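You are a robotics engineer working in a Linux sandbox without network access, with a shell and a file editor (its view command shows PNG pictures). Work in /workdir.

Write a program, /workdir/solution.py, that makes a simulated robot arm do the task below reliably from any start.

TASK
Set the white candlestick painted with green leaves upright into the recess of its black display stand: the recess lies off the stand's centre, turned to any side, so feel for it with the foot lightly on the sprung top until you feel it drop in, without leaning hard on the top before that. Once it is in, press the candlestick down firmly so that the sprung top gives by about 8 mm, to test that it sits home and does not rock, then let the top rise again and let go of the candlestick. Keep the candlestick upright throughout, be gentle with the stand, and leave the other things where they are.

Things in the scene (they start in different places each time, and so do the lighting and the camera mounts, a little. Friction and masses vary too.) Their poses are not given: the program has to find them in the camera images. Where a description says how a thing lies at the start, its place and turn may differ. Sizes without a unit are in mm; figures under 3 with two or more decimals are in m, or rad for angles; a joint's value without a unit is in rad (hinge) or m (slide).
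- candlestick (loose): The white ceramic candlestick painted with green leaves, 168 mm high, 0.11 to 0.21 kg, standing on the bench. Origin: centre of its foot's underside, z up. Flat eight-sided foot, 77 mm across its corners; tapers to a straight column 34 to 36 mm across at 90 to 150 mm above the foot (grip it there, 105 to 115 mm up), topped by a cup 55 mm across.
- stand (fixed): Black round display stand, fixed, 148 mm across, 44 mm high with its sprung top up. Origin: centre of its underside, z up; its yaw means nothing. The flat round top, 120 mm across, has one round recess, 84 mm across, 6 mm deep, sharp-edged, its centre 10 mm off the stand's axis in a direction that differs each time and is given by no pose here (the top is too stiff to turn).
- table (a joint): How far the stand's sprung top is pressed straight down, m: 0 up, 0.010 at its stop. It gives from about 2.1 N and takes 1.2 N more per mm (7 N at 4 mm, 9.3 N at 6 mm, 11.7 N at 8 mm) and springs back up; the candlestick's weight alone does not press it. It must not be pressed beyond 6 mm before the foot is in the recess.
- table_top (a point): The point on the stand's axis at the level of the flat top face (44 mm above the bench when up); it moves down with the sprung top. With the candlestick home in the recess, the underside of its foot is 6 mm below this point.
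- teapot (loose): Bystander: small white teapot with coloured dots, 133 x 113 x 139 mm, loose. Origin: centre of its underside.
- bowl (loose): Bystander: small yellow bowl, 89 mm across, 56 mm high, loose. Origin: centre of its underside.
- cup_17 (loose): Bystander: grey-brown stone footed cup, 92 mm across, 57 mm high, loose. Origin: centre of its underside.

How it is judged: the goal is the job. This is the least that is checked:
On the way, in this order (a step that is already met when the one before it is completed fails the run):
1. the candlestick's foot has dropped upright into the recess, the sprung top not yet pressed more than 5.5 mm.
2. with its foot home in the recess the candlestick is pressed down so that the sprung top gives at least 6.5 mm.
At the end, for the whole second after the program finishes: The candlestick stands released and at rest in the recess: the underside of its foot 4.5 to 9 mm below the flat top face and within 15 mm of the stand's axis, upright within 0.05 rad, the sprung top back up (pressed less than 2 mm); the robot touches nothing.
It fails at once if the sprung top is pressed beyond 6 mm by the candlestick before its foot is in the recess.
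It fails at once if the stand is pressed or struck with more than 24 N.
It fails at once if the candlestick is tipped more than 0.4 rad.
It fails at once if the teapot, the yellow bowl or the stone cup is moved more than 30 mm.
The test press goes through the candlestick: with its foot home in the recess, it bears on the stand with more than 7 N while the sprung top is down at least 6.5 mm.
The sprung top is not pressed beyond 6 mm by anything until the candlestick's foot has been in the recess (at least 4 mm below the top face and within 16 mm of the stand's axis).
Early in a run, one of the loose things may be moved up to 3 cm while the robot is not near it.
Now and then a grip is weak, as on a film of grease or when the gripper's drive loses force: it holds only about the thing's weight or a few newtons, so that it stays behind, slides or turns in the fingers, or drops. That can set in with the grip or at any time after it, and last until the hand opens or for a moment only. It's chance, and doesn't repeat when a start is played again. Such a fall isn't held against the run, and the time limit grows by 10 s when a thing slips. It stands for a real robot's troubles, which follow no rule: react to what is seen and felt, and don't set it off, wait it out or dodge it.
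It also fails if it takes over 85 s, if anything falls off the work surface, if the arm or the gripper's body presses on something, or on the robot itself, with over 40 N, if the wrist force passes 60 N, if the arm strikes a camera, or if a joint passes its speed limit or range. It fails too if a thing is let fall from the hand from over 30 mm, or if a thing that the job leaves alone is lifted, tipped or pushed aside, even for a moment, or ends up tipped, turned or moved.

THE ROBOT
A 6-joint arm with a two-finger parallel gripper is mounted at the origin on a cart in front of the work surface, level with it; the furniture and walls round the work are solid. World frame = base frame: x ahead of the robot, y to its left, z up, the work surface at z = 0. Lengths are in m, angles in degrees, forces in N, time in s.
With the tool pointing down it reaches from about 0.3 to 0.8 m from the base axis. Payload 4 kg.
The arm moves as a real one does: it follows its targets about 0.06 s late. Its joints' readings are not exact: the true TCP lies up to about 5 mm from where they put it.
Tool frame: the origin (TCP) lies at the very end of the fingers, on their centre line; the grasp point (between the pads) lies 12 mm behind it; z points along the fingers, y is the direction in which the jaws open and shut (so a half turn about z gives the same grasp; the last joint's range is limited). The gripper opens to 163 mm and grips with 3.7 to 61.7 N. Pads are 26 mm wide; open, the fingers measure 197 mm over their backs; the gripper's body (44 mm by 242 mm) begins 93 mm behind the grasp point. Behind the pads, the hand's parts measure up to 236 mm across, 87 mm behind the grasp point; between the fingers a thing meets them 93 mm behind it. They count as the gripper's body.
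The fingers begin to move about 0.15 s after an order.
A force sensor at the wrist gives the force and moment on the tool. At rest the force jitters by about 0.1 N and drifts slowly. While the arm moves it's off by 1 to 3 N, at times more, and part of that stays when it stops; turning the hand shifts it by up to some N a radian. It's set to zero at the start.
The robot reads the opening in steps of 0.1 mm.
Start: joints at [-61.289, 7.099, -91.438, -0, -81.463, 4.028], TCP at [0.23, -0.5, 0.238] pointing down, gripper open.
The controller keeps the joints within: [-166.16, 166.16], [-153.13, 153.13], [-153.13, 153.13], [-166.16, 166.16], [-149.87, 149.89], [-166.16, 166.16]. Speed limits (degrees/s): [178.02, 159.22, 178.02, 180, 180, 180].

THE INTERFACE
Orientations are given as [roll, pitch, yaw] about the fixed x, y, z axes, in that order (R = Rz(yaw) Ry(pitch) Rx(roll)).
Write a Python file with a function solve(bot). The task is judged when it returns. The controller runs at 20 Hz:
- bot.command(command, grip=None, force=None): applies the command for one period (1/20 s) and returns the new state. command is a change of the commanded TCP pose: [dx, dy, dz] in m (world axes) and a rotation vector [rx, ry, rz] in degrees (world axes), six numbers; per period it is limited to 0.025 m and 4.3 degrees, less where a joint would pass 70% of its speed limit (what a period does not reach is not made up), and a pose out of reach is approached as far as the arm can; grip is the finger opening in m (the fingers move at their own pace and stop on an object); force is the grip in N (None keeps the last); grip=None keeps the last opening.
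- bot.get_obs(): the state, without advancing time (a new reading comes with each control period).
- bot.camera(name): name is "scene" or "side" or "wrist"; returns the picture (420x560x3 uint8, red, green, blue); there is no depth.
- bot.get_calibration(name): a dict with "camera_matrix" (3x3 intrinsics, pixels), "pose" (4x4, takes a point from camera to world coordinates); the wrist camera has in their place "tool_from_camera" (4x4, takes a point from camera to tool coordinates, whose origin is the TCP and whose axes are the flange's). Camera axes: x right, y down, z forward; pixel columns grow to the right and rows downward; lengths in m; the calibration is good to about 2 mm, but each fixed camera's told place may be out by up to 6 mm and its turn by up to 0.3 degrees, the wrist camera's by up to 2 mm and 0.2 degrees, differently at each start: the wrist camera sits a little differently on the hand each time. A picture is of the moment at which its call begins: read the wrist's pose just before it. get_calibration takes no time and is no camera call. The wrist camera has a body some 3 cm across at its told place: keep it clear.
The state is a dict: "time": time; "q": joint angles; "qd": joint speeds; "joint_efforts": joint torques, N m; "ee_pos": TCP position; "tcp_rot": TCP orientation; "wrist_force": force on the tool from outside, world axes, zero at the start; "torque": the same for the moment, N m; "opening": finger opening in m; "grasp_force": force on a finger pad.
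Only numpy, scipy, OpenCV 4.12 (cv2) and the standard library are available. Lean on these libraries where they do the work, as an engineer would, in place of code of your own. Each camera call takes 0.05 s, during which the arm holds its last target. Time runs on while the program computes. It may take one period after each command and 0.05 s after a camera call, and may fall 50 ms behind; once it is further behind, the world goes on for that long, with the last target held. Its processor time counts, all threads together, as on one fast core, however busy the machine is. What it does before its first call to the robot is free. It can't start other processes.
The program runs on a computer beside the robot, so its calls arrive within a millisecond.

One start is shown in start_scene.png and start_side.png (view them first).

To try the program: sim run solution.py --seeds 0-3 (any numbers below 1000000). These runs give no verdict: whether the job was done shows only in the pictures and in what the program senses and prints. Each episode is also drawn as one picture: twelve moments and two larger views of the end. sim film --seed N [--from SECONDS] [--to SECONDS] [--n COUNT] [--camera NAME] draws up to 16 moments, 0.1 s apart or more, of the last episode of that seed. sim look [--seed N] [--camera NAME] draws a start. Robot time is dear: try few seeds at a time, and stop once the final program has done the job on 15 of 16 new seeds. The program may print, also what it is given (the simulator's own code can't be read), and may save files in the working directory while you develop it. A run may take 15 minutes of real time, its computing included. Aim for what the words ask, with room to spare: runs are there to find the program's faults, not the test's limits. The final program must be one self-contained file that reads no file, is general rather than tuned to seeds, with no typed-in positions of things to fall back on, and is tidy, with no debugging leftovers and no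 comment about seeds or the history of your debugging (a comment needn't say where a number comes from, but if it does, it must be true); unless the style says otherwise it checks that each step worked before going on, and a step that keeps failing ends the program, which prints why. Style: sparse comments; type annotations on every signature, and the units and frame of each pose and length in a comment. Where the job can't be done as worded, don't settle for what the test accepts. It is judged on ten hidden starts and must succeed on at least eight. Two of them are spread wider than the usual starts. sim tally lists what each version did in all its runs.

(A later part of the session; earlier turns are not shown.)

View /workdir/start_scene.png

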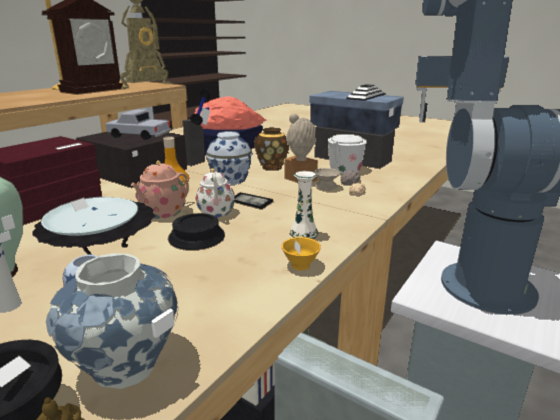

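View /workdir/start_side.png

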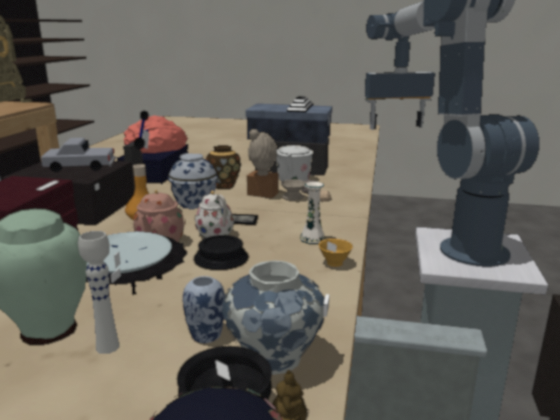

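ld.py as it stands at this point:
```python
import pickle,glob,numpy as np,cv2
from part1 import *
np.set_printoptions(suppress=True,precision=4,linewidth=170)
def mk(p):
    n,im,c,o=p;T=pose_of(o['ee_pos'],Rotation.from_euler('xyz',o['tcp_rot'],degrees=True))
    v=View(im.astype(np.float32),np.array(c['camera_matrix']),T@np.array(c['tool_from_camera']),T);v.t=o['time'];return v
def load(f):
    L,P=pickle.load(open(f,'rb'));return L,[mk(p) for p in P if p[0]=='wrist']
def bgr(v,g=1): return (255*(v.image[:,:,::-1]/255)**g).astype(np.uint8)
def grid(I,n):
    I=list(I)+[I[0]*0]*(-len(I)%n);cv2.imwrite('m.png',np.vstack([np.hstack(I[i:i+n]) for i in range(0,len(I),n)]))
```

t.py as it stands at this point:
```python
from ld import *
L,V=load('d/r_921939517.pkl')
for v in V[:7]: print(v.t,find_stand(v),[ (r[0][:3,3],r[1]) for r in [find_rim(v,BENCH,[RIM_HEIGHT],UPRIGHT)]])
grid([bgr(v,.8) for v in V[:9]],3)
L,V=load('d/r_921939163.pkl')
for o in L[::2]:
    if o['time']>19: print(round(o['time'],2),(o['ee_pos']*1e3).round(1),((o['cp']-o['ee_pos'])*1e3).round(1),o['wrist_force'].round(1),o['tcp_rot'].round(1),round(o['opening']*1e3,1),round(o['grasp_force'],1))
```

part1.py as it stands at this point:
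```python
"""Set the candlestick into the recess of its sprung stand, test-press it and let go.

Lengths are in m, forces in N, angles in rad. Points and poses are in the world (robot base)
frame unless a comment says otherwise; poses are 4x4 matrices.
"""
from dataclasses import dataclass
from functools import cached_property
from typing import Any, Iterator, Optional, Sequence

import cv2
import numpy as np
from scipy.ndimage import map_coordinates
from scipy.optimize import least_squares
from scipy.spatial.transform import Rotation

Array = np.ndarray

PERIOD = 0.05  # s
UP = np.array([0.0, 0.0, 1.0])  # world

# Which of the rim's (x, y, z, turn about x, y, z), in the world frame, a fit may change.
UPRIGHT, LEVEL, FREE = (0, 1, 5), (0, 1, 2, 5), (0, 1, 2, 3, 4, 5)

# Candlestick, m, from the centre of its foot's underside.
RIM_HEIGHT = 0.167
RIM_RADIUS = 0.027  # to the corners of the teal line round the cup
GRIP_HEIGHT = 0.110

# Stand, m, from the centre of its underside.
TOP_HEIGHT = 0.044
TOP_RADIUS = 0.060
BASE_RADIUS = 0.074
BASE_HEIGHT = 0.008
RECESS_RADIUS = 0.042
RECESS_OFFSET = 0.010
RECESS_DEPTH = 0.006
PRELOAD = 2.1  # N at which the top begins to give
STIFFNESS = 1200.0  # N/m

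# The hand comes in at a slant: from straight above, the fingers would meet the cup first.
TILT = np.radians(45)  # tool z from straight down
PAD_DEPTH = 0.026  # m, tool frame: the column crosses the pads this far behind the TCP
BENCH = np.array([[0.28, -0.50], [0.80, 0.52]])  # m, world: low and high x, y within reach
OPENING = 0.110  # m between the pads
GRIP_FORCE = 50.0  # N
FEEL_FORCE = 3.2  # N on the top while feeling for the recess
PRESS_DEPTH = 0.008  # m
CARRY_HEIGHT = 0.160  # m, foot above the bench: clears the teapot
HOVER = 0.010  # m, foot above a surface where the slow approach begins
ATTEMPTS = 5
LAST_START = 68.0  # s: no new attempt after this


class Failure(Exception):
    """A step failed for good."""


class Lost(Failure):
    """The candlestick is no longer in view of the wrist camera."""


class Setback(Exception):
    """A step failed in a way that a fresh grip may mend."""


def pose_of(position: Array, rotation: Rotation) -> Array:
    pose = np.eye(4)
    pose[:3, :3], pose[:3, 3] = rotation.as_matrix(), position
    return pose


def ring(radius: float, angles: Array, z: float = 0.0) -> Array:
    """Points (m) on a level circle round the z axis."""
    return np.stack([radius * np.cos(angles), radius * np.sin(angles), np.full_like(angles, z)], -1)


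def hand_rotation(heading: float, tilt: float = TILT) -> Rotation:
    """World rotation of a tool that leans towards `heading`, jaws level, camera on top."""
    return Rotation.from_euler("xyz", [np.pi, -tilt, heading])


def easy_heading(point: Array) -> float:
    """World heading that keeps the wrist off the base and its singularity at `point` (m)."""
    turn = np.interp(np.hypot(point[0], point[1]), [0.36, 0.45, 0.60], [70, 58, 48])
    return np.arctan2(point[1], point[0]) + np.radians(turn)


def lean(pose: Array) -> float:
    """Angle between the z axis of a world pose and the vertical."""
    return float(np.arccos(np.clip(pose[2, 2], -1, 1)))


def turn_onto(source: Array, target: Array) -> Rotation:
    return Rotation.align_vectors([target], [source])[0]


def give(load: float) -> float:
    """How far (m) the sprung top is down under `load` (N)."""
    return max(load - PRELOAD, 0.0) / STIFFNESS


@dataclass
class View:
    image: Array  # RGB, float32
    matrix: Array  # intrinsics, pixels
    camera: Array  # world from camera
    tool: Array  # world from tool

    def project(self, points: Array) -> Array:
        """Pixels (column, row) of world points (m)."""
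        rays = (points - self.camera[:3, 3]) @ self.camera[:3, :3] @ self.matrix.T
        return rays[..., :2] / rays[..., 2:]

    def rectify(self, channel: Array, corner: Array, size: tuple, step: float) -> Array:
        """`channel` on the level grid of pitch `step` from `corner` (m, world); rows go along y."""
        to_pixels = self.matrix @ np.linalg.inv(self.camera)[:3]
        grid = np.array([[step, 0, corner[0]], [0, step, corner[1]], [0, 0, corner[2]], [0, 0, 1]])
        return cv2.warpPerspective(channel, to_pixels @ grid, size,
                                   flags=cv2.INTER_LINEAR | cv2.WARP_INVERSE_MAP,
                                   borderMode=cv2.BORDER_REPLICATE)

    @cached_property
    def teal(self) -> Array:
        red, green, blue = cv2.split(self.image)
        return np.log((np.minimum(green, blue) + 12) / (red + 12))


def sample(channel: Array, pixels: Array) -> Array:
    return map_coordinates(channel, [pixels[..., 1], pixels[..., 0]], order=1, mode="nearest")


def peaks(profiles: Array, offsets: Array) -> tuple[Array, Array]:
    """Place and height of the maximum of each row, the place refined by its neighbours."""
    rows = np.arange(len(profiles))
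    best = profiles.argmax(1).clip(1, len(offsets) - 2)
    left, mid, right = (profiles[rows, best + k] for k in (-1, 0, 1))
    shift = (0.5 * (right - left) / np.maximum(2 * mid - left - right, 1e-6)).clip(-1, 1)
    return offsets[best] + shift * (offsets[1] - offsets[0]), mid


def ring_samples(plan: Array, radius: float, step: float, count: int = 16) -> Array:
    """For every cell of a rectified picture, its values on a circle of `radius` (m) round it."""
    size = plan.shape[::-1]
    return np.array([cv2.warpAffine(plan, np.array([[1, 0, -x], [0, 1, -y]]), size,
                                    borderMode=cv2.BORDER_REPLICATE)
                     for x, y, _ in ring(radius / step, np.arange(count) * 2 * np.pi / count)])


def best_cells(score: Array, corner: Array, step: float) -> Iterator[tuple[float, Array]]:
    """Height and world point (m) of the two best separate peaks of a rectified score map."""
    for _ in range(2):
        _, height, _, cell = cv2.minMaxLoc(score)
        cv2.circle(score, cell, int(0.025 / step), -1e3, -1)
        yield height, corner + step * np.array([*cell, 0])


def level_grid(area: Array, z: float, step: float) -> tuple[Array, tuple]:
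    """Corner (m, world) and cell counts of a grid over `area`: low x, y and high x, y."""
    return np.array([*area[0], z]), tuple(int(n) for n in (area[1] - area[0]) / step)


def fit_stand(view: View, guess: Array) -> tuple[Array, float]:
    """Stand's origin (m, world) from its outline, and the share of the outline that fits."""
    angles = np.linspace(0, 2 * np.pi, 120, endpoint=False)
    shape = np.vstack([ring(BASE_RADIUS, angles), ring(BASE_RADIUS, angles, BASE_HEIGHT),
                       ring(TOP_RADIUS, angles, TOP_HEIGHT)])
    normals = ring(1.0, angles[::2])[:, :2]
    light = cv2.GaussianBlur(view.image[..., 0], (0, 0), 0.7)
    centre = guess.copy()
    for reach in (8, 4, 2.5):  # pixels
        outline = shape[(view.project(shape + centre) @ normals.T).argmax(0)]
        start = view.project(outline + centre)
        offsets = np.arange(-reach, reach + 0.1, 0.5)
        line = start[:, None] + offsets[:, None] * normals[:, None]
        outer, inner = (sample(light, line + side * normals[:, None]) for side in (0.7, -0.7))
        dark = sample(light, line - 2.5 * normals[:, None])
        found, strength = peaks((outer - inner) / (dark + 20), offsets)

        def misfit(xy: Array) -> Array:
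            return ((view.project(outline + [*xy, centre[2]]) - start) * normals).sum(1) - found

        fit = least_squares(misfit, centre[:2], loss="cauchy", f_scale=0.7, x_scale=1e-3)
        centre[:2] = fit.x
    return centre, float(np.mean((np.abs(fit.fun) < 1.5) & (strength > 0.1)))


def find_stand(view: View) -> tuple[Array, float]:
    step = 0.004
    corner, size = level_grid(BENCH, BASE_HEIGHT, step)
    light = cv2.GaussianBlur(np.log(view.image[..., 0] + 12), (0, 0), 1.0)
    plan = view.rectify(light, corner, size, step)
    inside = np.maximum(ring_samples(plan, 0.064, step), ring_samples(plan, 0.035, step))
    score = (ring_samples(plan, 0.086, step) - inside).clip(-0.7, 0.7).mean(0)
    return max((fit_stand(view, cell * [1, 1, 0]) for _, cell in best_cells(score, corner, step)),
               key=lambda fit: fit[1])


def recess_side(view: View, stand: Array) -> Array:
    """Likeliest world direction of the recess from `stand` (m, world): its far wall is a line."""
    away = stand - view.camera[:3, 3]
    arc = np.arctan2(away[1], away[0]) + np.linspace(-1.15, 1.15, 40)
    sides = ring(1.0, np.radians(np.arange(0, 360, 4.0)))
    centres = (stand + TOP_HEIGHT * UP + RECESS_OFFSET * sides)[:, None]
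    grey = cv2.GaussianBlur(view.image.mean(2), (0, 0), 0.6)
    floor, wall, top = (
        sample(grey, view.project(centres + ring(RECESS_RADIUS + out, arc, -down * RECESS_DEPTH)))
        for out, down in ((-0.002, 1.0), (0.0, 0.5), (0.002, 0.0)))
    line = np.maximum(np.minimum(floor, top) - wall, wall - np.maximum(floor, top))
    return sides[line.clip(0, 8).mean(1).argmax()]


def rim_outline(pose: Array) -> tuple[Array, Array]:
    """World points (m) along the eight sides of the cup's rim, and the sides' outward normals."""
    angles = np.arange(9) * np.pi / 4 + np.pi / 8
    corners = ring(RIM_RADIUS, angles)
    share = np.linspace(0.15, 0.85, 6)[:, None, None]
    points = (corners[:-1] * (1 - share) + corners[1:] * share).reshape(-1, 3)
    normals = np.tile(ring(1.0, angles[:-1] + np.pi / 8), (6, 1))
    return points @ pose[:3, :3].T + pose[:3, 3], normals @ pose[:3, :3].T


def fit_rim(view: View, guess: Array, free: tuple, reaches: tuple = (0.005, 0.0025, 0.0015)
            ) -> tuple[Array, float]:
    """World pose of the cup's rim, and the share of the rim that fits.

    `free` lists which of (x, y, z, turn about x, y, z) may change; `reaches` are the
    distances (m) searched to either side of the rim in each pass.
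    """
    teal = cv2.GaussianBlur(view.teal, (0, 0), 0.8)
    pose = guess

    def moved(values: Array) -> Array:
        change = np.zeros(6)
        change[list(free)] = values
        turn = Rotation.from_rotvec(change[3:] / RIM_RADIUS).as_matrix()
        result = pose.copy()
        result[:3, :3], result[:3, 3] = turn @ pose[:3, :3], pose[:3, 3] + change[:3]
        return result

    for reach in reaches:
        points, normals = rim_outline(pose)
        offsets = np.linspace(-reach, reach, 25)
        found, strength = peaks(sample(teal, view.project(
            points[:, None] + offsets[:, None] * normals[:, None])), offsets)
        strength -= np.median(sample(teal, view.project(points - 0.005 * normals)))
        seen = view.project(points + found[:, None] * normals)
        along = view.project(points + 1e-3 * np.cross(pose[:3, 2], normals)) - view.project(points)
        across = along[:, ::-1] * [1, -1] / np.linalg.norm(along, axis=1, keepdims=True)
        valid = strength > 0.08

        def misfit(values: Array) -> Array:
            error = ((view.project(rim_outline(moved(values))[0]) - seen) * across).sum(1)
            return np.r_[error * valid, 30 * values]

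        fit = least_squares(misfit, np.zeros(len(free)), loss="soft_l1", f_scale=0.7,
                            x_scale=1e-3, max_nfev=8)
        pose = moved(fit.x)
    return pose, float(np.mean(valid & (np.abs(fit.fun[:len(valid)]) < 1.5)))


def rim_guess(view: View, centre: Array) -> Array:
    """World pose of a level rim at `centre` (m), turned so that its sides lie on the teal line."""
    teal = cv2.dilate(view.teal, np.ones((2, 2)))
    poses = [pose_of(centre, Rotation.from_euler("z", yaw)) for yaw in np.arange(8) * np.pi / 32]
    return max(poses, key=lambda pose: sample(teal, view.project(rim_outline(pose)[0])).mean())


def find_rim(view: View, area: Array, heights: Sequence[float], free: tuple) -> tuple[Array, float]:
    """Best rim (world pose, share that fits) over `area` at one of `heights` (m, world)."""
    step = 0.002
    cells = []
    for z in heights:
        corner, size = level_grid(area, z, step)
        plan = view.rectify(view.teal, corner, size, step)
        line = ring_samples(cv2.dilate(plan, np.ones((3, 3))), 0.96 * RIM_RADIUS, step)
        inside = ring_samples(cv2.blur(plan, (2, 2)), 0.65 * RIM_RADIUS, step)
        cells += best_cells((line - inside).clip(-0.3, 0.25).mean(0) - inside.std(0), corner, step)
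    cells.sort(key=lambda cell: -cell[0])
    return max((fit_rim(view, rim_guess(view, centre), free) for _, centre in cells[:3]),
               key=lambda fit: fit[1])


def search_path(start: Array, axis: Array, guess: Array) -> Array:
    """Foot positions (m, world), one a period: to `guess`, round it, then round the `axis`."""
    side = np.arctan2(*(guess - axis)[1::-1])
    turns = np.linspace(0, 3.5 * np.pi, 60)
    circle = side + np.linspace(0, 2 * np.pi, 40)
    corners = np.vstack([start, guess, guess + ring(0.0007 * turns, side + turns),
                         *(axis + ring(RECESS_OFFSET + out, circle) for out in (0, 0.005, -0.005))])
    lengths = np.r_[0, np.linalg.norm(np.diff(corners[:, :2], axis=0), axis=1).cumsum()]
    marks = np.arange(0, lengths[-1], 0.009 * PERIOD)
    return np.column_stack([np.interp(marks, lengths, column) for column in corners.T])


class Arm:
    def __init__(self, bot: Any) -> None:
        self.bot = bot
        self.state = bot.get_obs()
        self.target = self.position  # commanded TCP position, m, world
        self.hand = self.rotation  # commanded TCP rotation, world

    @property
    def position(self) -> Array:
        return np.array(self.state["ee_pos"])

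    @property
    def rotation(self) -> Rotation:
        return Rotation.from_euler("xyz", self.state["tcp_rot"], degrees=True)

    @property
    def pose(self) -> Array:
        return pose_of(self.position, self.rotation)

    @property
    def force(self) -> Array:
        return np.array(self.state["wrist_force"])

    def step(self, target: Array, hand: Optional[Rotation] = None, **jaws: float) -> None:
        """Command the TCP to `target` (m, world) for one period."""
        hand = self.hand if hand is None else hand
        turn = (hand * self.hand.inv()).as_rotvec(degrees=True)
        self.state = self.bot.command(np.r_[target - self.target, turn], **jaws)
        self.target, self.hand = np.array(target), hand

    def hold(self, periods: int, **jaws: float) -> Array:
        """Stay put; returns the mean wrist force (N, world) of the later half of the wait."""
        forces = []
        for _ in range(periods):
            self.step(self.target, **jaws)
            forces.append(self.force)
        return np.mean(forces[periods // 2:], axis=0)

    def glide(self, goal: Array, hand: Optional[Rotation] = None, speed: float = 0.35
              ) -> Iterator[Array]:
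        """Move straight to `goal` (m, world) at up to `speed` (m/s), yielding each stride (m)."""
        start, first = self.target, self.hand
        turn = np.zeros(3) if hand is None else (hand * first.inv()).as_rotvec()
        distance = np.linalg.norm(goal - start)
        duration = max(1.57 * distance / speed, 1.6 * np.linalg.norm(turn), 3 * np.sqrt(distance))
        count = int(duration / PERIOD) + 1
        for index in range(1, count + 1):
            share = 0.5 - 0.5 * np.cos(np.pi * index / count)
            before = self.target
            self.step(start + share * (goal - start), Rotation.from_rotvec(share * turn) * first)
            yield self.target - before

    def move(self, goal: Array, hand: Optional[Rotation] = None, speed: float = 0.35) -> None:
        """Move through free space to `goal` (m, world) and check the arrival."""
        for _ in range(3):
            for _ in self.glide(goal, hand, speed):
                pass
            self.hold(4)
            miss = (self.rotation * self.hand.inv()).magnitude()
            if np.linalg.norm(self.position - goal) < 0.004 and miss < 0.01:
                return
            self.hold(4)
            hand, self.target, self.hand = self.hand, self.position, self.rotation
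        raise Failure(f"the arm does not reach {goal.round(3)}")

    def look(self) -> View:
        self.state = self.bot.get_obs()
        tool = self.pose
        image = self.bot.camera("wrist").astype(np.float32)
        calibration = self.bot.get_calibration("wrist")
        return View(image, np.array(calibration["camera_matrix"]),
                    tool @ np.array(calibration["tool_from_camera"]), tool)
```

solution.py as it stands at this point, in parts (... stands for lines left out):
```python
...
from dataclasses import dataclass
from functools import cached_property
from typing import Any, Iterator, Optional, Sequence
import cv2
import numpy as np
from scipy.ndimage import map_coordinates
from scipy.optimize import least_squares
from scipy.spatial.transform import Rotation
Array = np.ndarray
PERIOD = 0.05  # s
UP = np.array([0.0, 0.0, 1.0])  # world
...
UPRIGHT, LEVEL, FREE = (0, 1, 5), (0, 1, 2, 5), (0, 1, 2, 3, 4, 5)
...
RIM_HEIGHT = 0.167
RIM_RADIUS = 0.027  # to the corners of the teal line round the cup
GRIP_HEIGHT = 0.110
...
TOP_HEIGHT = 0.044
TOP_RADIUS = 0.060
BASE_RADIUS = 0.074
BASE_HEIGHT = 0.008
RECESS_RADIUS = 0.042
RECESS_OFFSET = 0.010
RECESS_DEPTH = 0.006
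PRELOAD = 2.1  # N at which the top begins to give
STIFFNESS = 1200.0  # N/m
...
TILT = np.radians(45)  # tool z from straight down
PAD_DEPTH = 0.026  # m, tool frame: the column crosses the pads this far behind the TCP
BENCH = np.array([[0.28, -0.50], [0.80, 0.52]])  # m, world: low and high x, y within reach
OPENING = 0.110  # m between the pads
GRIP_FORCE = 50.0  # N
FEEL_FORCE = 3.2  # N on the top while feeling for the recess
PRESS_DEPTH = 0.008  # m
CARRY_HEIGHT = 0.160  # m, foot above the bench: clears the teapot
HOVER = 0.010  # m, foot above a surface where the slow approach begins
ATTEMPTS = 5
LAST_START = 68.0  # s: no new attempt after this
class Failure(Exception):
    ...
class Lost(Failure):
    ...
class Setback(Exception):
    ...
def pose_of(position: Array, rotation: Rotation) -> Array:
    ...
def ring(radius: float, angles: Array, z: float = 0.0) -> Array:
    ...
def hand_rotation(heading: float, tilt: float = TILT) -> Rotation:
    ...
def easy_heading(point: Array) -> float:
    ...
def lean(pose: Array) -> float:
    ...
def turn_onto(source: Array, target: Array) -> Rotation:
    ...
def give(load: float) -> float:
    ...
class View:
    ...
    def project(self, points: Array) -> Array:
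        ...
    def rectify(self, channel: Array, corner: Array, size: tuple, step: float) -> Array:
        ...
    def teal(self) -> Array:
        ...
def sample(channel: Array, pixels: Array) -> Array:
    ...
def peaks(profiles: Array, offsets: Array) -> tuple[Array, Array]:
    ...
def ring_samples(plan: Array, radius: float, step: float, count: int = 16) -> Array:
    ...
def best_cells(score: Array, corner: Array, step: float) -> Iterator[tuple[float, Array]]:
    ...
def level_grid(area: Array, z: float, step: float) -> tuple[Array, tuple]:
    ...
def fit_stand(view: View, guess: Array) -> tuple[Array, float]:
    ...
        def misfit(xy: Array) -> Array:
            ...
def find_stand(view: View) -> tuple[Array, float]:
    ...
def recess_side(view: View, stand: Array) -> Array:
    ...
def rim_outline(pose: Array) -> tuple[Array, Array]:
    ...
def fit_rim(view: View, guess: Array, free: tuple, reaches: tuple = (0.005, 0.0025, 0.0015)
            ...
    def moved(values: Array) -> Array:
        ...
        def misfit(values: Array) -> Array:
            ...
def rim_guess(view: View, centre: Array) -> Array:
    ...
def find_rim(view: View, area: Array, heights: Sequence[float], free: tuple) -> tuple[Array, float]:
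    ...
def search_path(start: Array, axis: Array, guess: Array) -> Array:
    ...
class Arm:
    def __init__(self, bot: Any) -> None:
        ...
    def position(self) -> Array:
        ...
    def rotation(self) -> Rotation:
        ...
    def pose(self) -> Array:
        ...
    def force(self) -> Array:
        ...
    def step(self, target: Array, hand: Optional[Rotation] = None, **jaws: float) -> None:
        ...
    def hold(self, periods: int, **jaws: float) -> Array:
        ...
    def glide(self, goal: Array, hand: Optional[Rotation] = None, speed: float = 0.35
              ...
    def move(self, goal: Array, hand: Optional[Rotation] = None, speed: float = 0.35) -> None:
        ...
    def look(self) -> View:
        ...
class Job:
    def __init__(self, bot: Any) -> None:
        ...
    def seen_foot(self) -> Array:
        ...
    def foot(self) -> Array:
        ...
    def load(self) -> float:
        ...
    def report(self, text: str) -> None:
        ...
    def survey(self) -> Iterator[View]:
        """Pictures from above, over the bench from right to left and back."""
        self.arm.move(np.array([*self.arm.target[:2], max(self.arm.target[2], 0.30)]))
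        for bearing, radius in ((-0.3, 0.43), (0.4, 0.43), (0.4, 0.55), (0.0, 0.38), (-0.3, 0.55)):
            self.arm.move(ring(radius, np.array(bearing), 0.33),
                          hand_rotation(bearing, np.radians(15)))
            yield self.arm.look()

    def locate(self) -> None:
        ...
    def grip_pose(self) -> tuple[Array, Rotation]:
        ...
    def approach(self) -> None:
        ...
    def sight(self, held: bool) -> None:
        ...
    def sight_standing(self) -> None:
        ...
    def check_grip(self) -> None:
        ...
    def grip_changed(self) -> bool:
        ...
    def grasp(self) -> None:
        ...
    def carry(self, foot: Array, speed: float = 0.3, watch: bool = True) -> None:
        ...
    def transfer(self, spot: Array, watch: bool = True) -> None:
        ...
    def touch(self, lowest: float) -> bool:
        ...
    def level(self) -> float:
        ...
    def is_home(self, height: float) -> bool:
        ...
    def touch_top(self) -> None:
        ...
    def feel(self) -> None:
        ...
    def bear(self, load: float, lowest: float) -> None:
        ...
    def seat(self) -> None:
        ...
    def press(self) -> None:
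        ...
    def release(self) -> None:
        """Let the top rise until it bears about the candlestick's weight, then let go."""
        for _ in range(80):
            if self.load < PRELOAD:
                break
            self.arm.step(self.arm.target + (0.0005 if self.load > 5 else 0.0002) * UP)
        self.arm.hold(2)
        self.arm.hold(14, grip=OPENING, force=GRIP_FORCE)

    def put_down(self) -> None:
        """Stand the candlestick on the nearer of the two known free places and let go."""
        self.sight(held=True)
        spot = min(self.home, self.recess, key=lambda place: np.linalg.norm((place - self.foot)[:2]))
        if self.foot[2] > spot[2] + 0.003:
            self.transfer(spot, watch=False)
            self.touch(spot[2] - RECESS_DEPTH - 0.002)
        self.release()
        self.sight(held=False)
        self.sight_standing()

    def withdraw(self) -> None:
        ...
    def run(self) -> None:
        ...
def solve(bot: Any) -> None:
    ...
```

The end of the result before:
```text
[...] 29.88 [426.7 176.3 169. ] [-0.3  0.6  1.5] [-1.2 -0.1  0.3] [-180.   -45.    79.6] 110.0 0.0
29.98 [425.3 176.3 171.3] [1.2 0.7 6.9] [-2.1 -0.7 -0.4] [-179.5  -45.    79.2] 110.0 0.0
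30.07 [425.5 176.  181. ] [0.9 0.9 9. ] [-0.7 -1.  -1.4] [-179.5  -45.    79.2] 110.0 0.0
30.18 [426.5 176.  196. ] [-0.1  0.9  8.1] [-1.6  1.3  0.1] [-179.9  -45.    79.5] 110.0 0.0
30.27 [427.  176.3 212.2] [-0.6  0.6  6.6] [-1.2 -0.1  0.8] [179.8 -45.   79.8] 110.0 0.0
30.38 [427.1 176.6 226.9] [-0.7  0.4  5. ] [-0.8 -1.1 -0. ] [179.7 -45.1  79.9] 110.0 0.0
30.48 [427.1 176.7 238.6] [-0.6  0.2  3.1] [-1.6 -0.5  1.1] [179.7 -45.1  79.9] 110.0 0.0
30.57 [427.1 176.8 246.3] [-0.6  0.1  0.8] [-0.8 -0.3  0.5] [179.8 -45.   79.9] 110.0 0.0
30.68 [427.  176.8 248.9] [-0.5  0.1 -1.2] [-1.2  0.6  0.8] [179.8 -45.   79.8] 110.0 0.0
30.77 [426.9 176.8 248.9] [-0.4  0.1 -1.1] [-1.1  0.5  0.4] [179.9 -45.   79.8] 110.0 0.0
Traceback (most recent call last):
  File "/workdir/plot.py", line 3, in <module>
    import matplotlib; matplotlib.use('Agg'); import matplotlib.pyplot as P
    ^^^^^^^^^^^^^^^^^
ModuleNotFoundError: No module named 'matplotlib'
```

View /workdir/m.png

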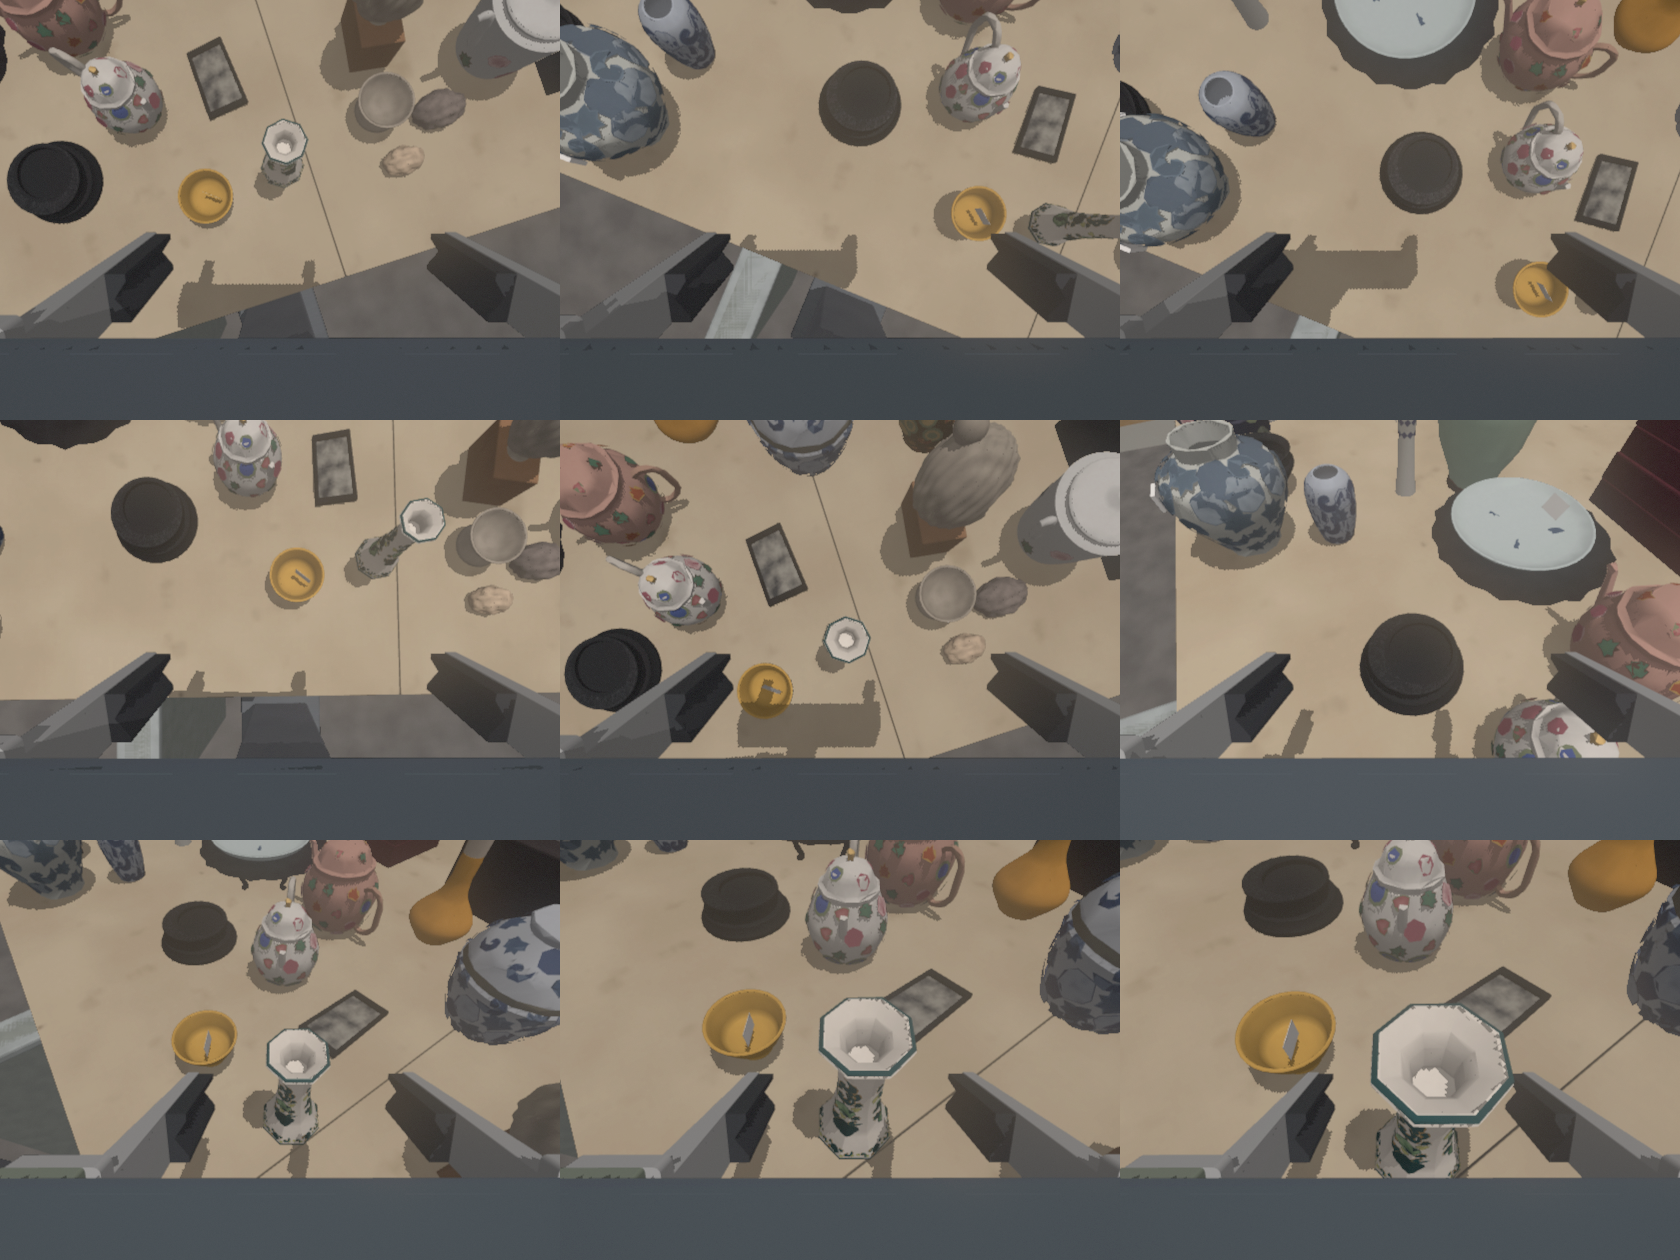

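```bash
cd /workdir; cat > t.py <<'E'
from ld import *
L,V=load('d/r_921939517.pkl');L,W=load('d/r_921939163.pkl')
I=[]
for v,c in [(V[0],(.52,-.152)),(V[3],(.5425,-.1616)),(V[6],(.5434,-.165)),(W[0],(.493,-.118)),(V[8],(.5434,-.165))]:
    a=np.array([c[0]-.05,c[1]-.05,RIM_HEIGHT]);f=lambda ch:v.rectify(ch,a,(330,330),.0003)
    g=lambda x:cv2.cvtColor(x.clip(0,255).astype(np.uint8),cv2.COLOR_GRAY2BGR)
    I.append(np.vstack([f(v.image)[:,:,::-1].astype(np.uint8),g(f(v.teal)*300+128),g(f(v.teal-.4*np.log((v.image[...,0]+12)/150))*200+100)]))
grid(I,5)
E
python3 t.py
```

View /workdir/m.png

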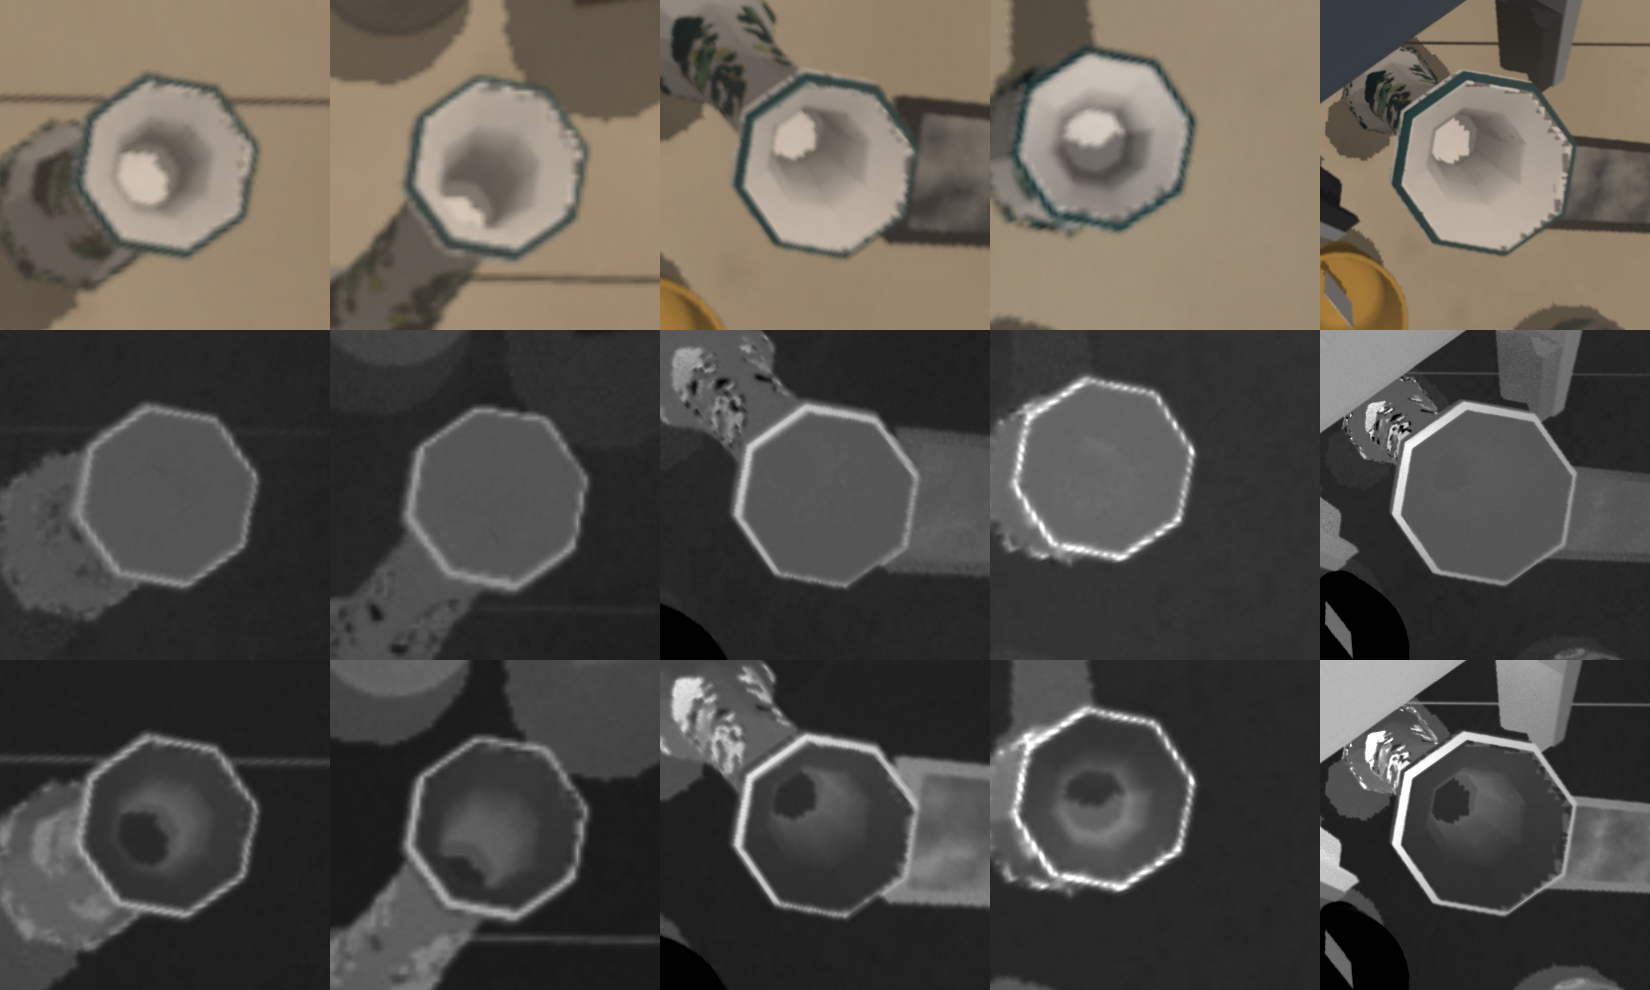

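```bash
cd /workdir; python3 - <<'E'
s=open('part1.py').read()
s=s.replace("teal = cv2.GaussianBlur(view.teal, (0, 0), 0.8)","teal = cv2.GaussianBlur(view.teal, (0, 0), 0.6)")
a=s.index("        found, strength = peaks(sample(teal");b=s.index("        seen = view.project")
s=s[:a]+'''        white = sample(teal, view.project(points - 0.006 * normals))
        lines = sample(teal, view.project(points[:, None] + offsets[:, None] * normals[:, None]))
        lines -= np.median(white)
        strength = lines.max(1)
        edge = lines.clip(0, max(np.median(strength), 0.05))
        found, _ = peaks(np.gradient(gaussian_filter1d(edge, 1.0), axis=1), offsets)
'''+s[b:]
s=s.replace("valid = strength > 0.08","valid = strength > 0.025 + 4 * np.median(np.abs(white - np.median(white)))")
s=s.replace("import map_coordinates","import gaussian_filter1d, map_coordinates")
s=s.replace("np.abs(fit.fun[:len(valid)]) < 1.5","np.abs(fit.fun[:len(valid)]) < 1.0")
s=s.replace("RIM_HEIGHT = 0.167","RIM_HEIGHT = 0.168").replace("RIM_RADIUS = 0.027  # to the corners of the teal line round the cup","RIM_RADIUS = 0.026  # to the inner corners of the teal line round the cup")
s=s.replace("0.96 * RIM_RADIUS","RIM_RADIUS").replace("(line - inside).clip(-0.3, 0.25).mean(0) - inside.std(0)","(line - inside).clip(-0.3, 0.15).mean(0) - 2 * inside.std(0)")
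s=s.replace("sample(teal, view.project(rim_outline(pose)[0])).mean())","sample(teal, view.project(rim_outline(pose)[0])).mean())")
open('part1.py','w').write(s)
E
cat > t.py <<'E'
from ld import *
import sys
for f in ['d/r_921908137.pkl','d/r_921939517.pkl','d/r_921939163.pkl']:
  L,V=load(f);print(f)
  for v in V[:14]:
    if v.tool[2,3]>.19 and v.t<(16 if '517' in f else 9.5 if '137' in f else 11):
        r,q=find_rim(v,BENCH,[RIM_HEIGHT],UPRIGHT)
        r2,q2=fit_rim(v,r,LEVEL);print(round(v.t,1),r[:3,3],round(q,2),r2[:3,3],round(q2,2))
    else:
        c=(v.tool@[.041,0,-.067,1])[:3]
        r,q=find_rim(v,c[:2]+[[-.075],[.075]],c[2]+np.arange(-.06,.025,.012),FREE);r,q=fit_rim(v,r,FREE);print(' ',round(v.t,1),r[:3,3],r[:3,2],(np.linalg.inv(v.tool)@r)[:3,3],round(q,2))
E
python3 t.py
```

```text
d/r_921908137.pkl
2.9 [ 0.493  -0.0564  0.168 ] 1.0 [ 0.4929 -0.0565  0.1683] 1.0
4.6 [ 0.4942 -0.0569  0.168 ] 0.88 [ 0.4968 -0.0639  0.158 ] 0.9
6.3 [0.7191 0.4637 0.168 ] 0.42 [0.7544 0.5208 0.1279] 0.42
8.1 [ 0.4977 -0.0756  0.168 ] 1.0 [ 0.4965 -0.076   0.1703] 1.0
  9.8 [ 0.4975 -0.0764  0.1685] [-0.0027 -0.002   1.    ] [ 0.0419  0.0012 -0.0677] 1.0
  11.2 [ 0.4968 -0.0757  0.1686] [-0.0029  0.0017  1.    ] [ 0.0412 -0.0002 -0.0673] 1.0
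  12.1 [ 0.4976 -0.0766  0.2703] [-0.0066  0.0015  1.    ] [ 0.0412 -0.0002 -0.0673] 1.0
  14.2 [0.5923 0.3189 0.2675] [ 0.0016 -0.0021  1.    ] [ 0.0412 -0.0002 -0.0674] 1.0
  17.6 [0.593  0.3184 0.2109] [-0.0007  0.0021  1.    ] [ 0.0413 -0.0003 -0.0672] 1.0
  21.6 [0.585  0.3256 0.2114] [-0.0164 -0.0166  0.9997] [ 0.0405 -0.0009 -0.0679] 1.0
d/r_921939517.pkl
3.1 [ 0.5197 -0.1521  0.168 ] 1.0 [ 0.5204 -0.1525  0.165 ] 1.0
5.2 [ 0.4883 -0.1115  0.168 ] 0.42 [ 0.5038 -0.1666  0.0992] 0.4
6.6 [0.3902 0.309  0.168 ] 0.29 [0.3871 0.3112 0.1583] 0.29
8.4 [ 0.5423 -0.1613  0.168 ] 0.96 [ 0.5438 -0.1632  0.1642] 0.98
10.2 [ 0.5433 -0.1631  0.168 ] 1.0 [ 0.5433 -0.1631  0.1689] 1.0
13.1 [0.721  0.4493 0.168 ] 0.42 [0.7536 0.5122 0.1317] 0.42
15.2 [ 0.543  -0.1655  0.168 ] 1.0 [ 0.5428 -0.1657  0.1687] 1.0
  16.3 [ 0.5422 -0.1662  0.1693] [0.0048 0.0125 0.9999] [ 0.0401  0.0001 -0.0163] 1.0
  17.3 [ 0.5426 -0.1659  0.1683] [0.0014 0.0041 1.    ] [ 0.0405  0.0005 -0.0664] 1.0
  18.3 [ 0.5407 -0.165   0.1683] [ 0.0007 -0.0021  1.    ] [ 0.0399 -0.0019 -0.0659] 1.0
  19.0 [ 0.5408 -0.1657  0.1852] [ 0.     -0.0009  1.    ] [ 0.0399 -0.0019 -0.066 ] 1.0
  20.4 [ 0.5391 -0.1666  0.3289] [-0.01   -0.006   0.9999] [ 0.0399 -0.0019 -0.066 ] 1.0
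  22.8 [0.6084 0.2307 0.3282] [-0.0158  0.0084  0.9998] [ 0.0399 -0.0019 -0.0661] 1.0
  23.9 [0.6088 0.2304 0.2563] [-0.0013 -0.0004  1.    ] [ 0.0399 -0.0019 -0.0661] 1.0
d/r_921939163.pkl
3.1 [ 0.4769 -0.1266  0.168 ] 0.88 [ 0.4766 -0.1265  0.1702] 0.85
5.2 [ 0.492  -0.1166  0.168 ] 0.88 [ 0.4929 -0.1198  0.164 ] 0.85
6.5 [0.3911 0.3065 0.168 ] 0.31 [0.3881 0.3081 0.1581] 0.31
8.5 [0.6604 0.3951 0.168 ] 0.42 [0.6914 0.438  0.1434] 0.44
10.3 [ 0.4934 -0.118   0.168 ] 0.96 [ 0.4923 -0.1186  0.1699] 0.96
  11.5 [ 0.4929 -0.1192  0.1693] [0.0018 0.008  1.    ] [ 0.0397 -0.0008 -0.0154] 1.0
  12.5 [ 0.4933 -0.1186  0.168 ] [-0.0024  0.0012  1.    ] [ 0.0404  0.0004 -0.0666] 1.0
  13.5 [ 0.493  -0.1191  0.1681] [-0.0061 -0.0003  1.    ] [ 0.0399 -0.0001 -0.0662] 1.0
  14.2 [ 0.493  -0.1197  0.1845] [-0.0118 -0.0074  0.9999] [ 0.0397 -0.0001 -0.0662] 1.0
  15.6 [ 0.4936 -0.1201  0.3287] [-0.0117 -0.0051  0.9999] [ 0.0397 -0.0001 -0.0663] 1.0
  17.5 [0.4334 0.1876 0.328 ] [-0.0021 -0.0098  0.9999] [ 0.0397 -0.0001 -0.0663] 1.0
  18.6 [0.4358 0.1893 0.256 ] [-0.0008 -0.01    0.9999] [ 0.0397 -0.0001 -0.0663] 1.0
  20.0 [0.4359 0.1872 0.2221] [-0.0029 -0.0097  0.9999] [ 0.0397 -0.0001 -0.0663] 1.0
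  22.1 [0.4362 0.1875 0.2116] [-0.0041 -0.0003  1.    ] [ 0.0399 -0.0001 -0.0662] 1.0
```

```bash
cd /workdir; python3 - <<'E'
s=open('part2.py').read()
a=s.index('        """Let the top rise until');b=s.index("    def put_down")
s=s[:a]+'''        """Let the top rise, then let go."""
        arm = self.arm
        for _ in range(3):
            if give(self.load) < 0.001:
                break
            arm.move(np.array([*arm.target[:2], arm.position[2] + give(self.load)]), speed=0.012)
        arm.hold(14, grip=OPENING, force=GRIP_FORCE)

'''+s[b:]
s=s.replace("(bearing), 0.33)","(bearing), 0.30)").replace("max(self.arm.target[2], 0.30)","max(self.arm.target[2], 0.28)")
open('part2.py','w').write(s)
E
cat part1.py part2.py > solution.py; cat solution.py rec.py > dev.py; sim run dev.py --seeds 3-8
```

```text
seed 3: ran (29.82 s, 0.12 s of it while the program computed)
  peaks (forces smoothed over 0.04 s; joint_speed as a share of its limit): {'wrist_N': 9.66, 'joint_speed': 0.39}
  printed:
     10.0 s  candlestick at [ 0.4815 -0.124   0.0016], stand at [0.5272 0.1958 0.0016], recess expected at [0.5339 0.1883 0.0456]
     22.5 s  foot dropped 5.7 mm at [0.5331 0.1892 0.038 ]
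     24.4 s  pressed 8.0 mm with 11.4 N, lean 0.009 rad
     28.5 s  the candlestick stands in the recess
    /workdir/d/r_921954687.pkl
seed 4: ran (31.81 s, 0.16 s of it while the program computed)
  peaks (forces smoothed over 0.04 s; joint_speed as a share of its limit): {'wrist_N': 9.72, 'joint_speed': 0.59}
  printed:
     12.3 s  candlestick at [ 5.724e-01 -4.810e-02 -2.000e-04], stand at [ 4.629e-01  2.257e-01 -2.000e-04], recess expected at [0.4727 0.2278 0.0438]
     24.4 s  foot dropped 6.1 mm at [0.469  0.2271 0.0368]
     26.4 s  pressed 8.1 mm with 11.6 N, lean 0.009 rad
     30.5 s  the candlestick stands in the recess
    /workdir/d/r_921955134.pkl
seed 5: ran (38.6 s, 0.45 s of it while the program computed)
  peaks (forces smoothed over 0.04 s; joint_speed as a share of its limit): {'wrist_N': 10.2, 'joint_speed': 0.61}
  printed:
     12.0 s  candlestick at [ 0.4495 -0.0112  0.0017], stand at [0.4757 0.2069 0.0017], recess expected at [0.4841 0.2122 0.0457]
     22.7 s  the candlestick slipped 4.4 mm and 0.08 rad: taking a fresh grip
     31.2 s  foot dropped 6.1 mm at [0.4805 0.2102 0.0383]
     33.1 s  pressed 7.8 mm with 11.5 N, lean 0.006 rad
     37.3 s  the candlestick stands in the recess
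    /workdir/d/r_921956502.pkl
seed 6: ran (34.17 s, 0.12 s of it while the program computed)
  peaks (forces smoothed over 0.04 s; joint_speed as a share of its limit): {'wrist_N': 10.53, 'joint_speed': 0.59}
  printed:
     11.5 s  candlestick at [ 0.546  -0.2665  0.0016], stand at [0.4805 0.2346 0.0016], recess expected at [0.4905 0.2339 0.0456]
     12.5 s  poor grip: 32.6 mm, 8 N: taking a fresh grip
     26.6 s  foot dropped 5.9 mm at [0.4881 0.2337 0.0387]
     28.7 s  pressed 7.8 mm with 11.5 N, lean 0.006 rad
     32.9 s  the candlestick stands in the recess
    /workdir/d/r_921955502.pkl
seed 7: ran (31.17 s, 0.12 s of it while the program computed)
  peaks (forces smoothed over 0.04 s; joint_speed as a share of its limit): {'wrist_N': 10.27, 'joint_speed': 0.57}
  printed:
     11.0 s  candlestick at [ 0.4988 -0.0164  0.0016], stand at [0.5008 0.2775 0.0016], recess expected at [0.4941 0.2701 0.0456]
     23.8 s  foot dropped 5.9 mm at [0.4945 0.2694 0.0382]
     25.7 s  pressed 7.7 mm with 11.6 N, lean 0.002 rad
     29.9 s  the candlestick stands in the recess
    /workdir/d/r_921958837.pkl
seed 8: ran (31.73 s, 0.08 s of it while the program computed)
  peaks (forces smoothed over 0.04 s; joint_speed as a share of its limit): {'wrist_N': 10.64, 'joint_speed': 0.61}
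  printed:
     11.0 s  candlestick at [ 0.4813 -0.1208  0.0009], stand at [0.5432 0.2463 0.0009], recess expected at [0.5332 0.2456 0.0449]
     24.2 s  foot dropped 5.7 mm at [0.5338 0.2453 0.0378]
     26.2 s  pressed 7.9 mm with 11.5 N, lean 0.012 rad
     30.4 s  the candlestick stands in the recess
    /workdir/d/r_921959169.pkl
seed 3 drawn, picture: /workdir/pics/film_11_3.png
seed 4 drawn, picture: /workdir/pics/film_11_4.png
seed 5 drawn, picture: /workdir/pics/film_11_5.png
seed 6 drawn, picture: /workdir/pics/film_11_6.png
seed 7 drawn, picture: /workdir/pics/film_11_7.png
seed 8 drawn, picture: /workdir/pics/film_11_8.png
6 run
```

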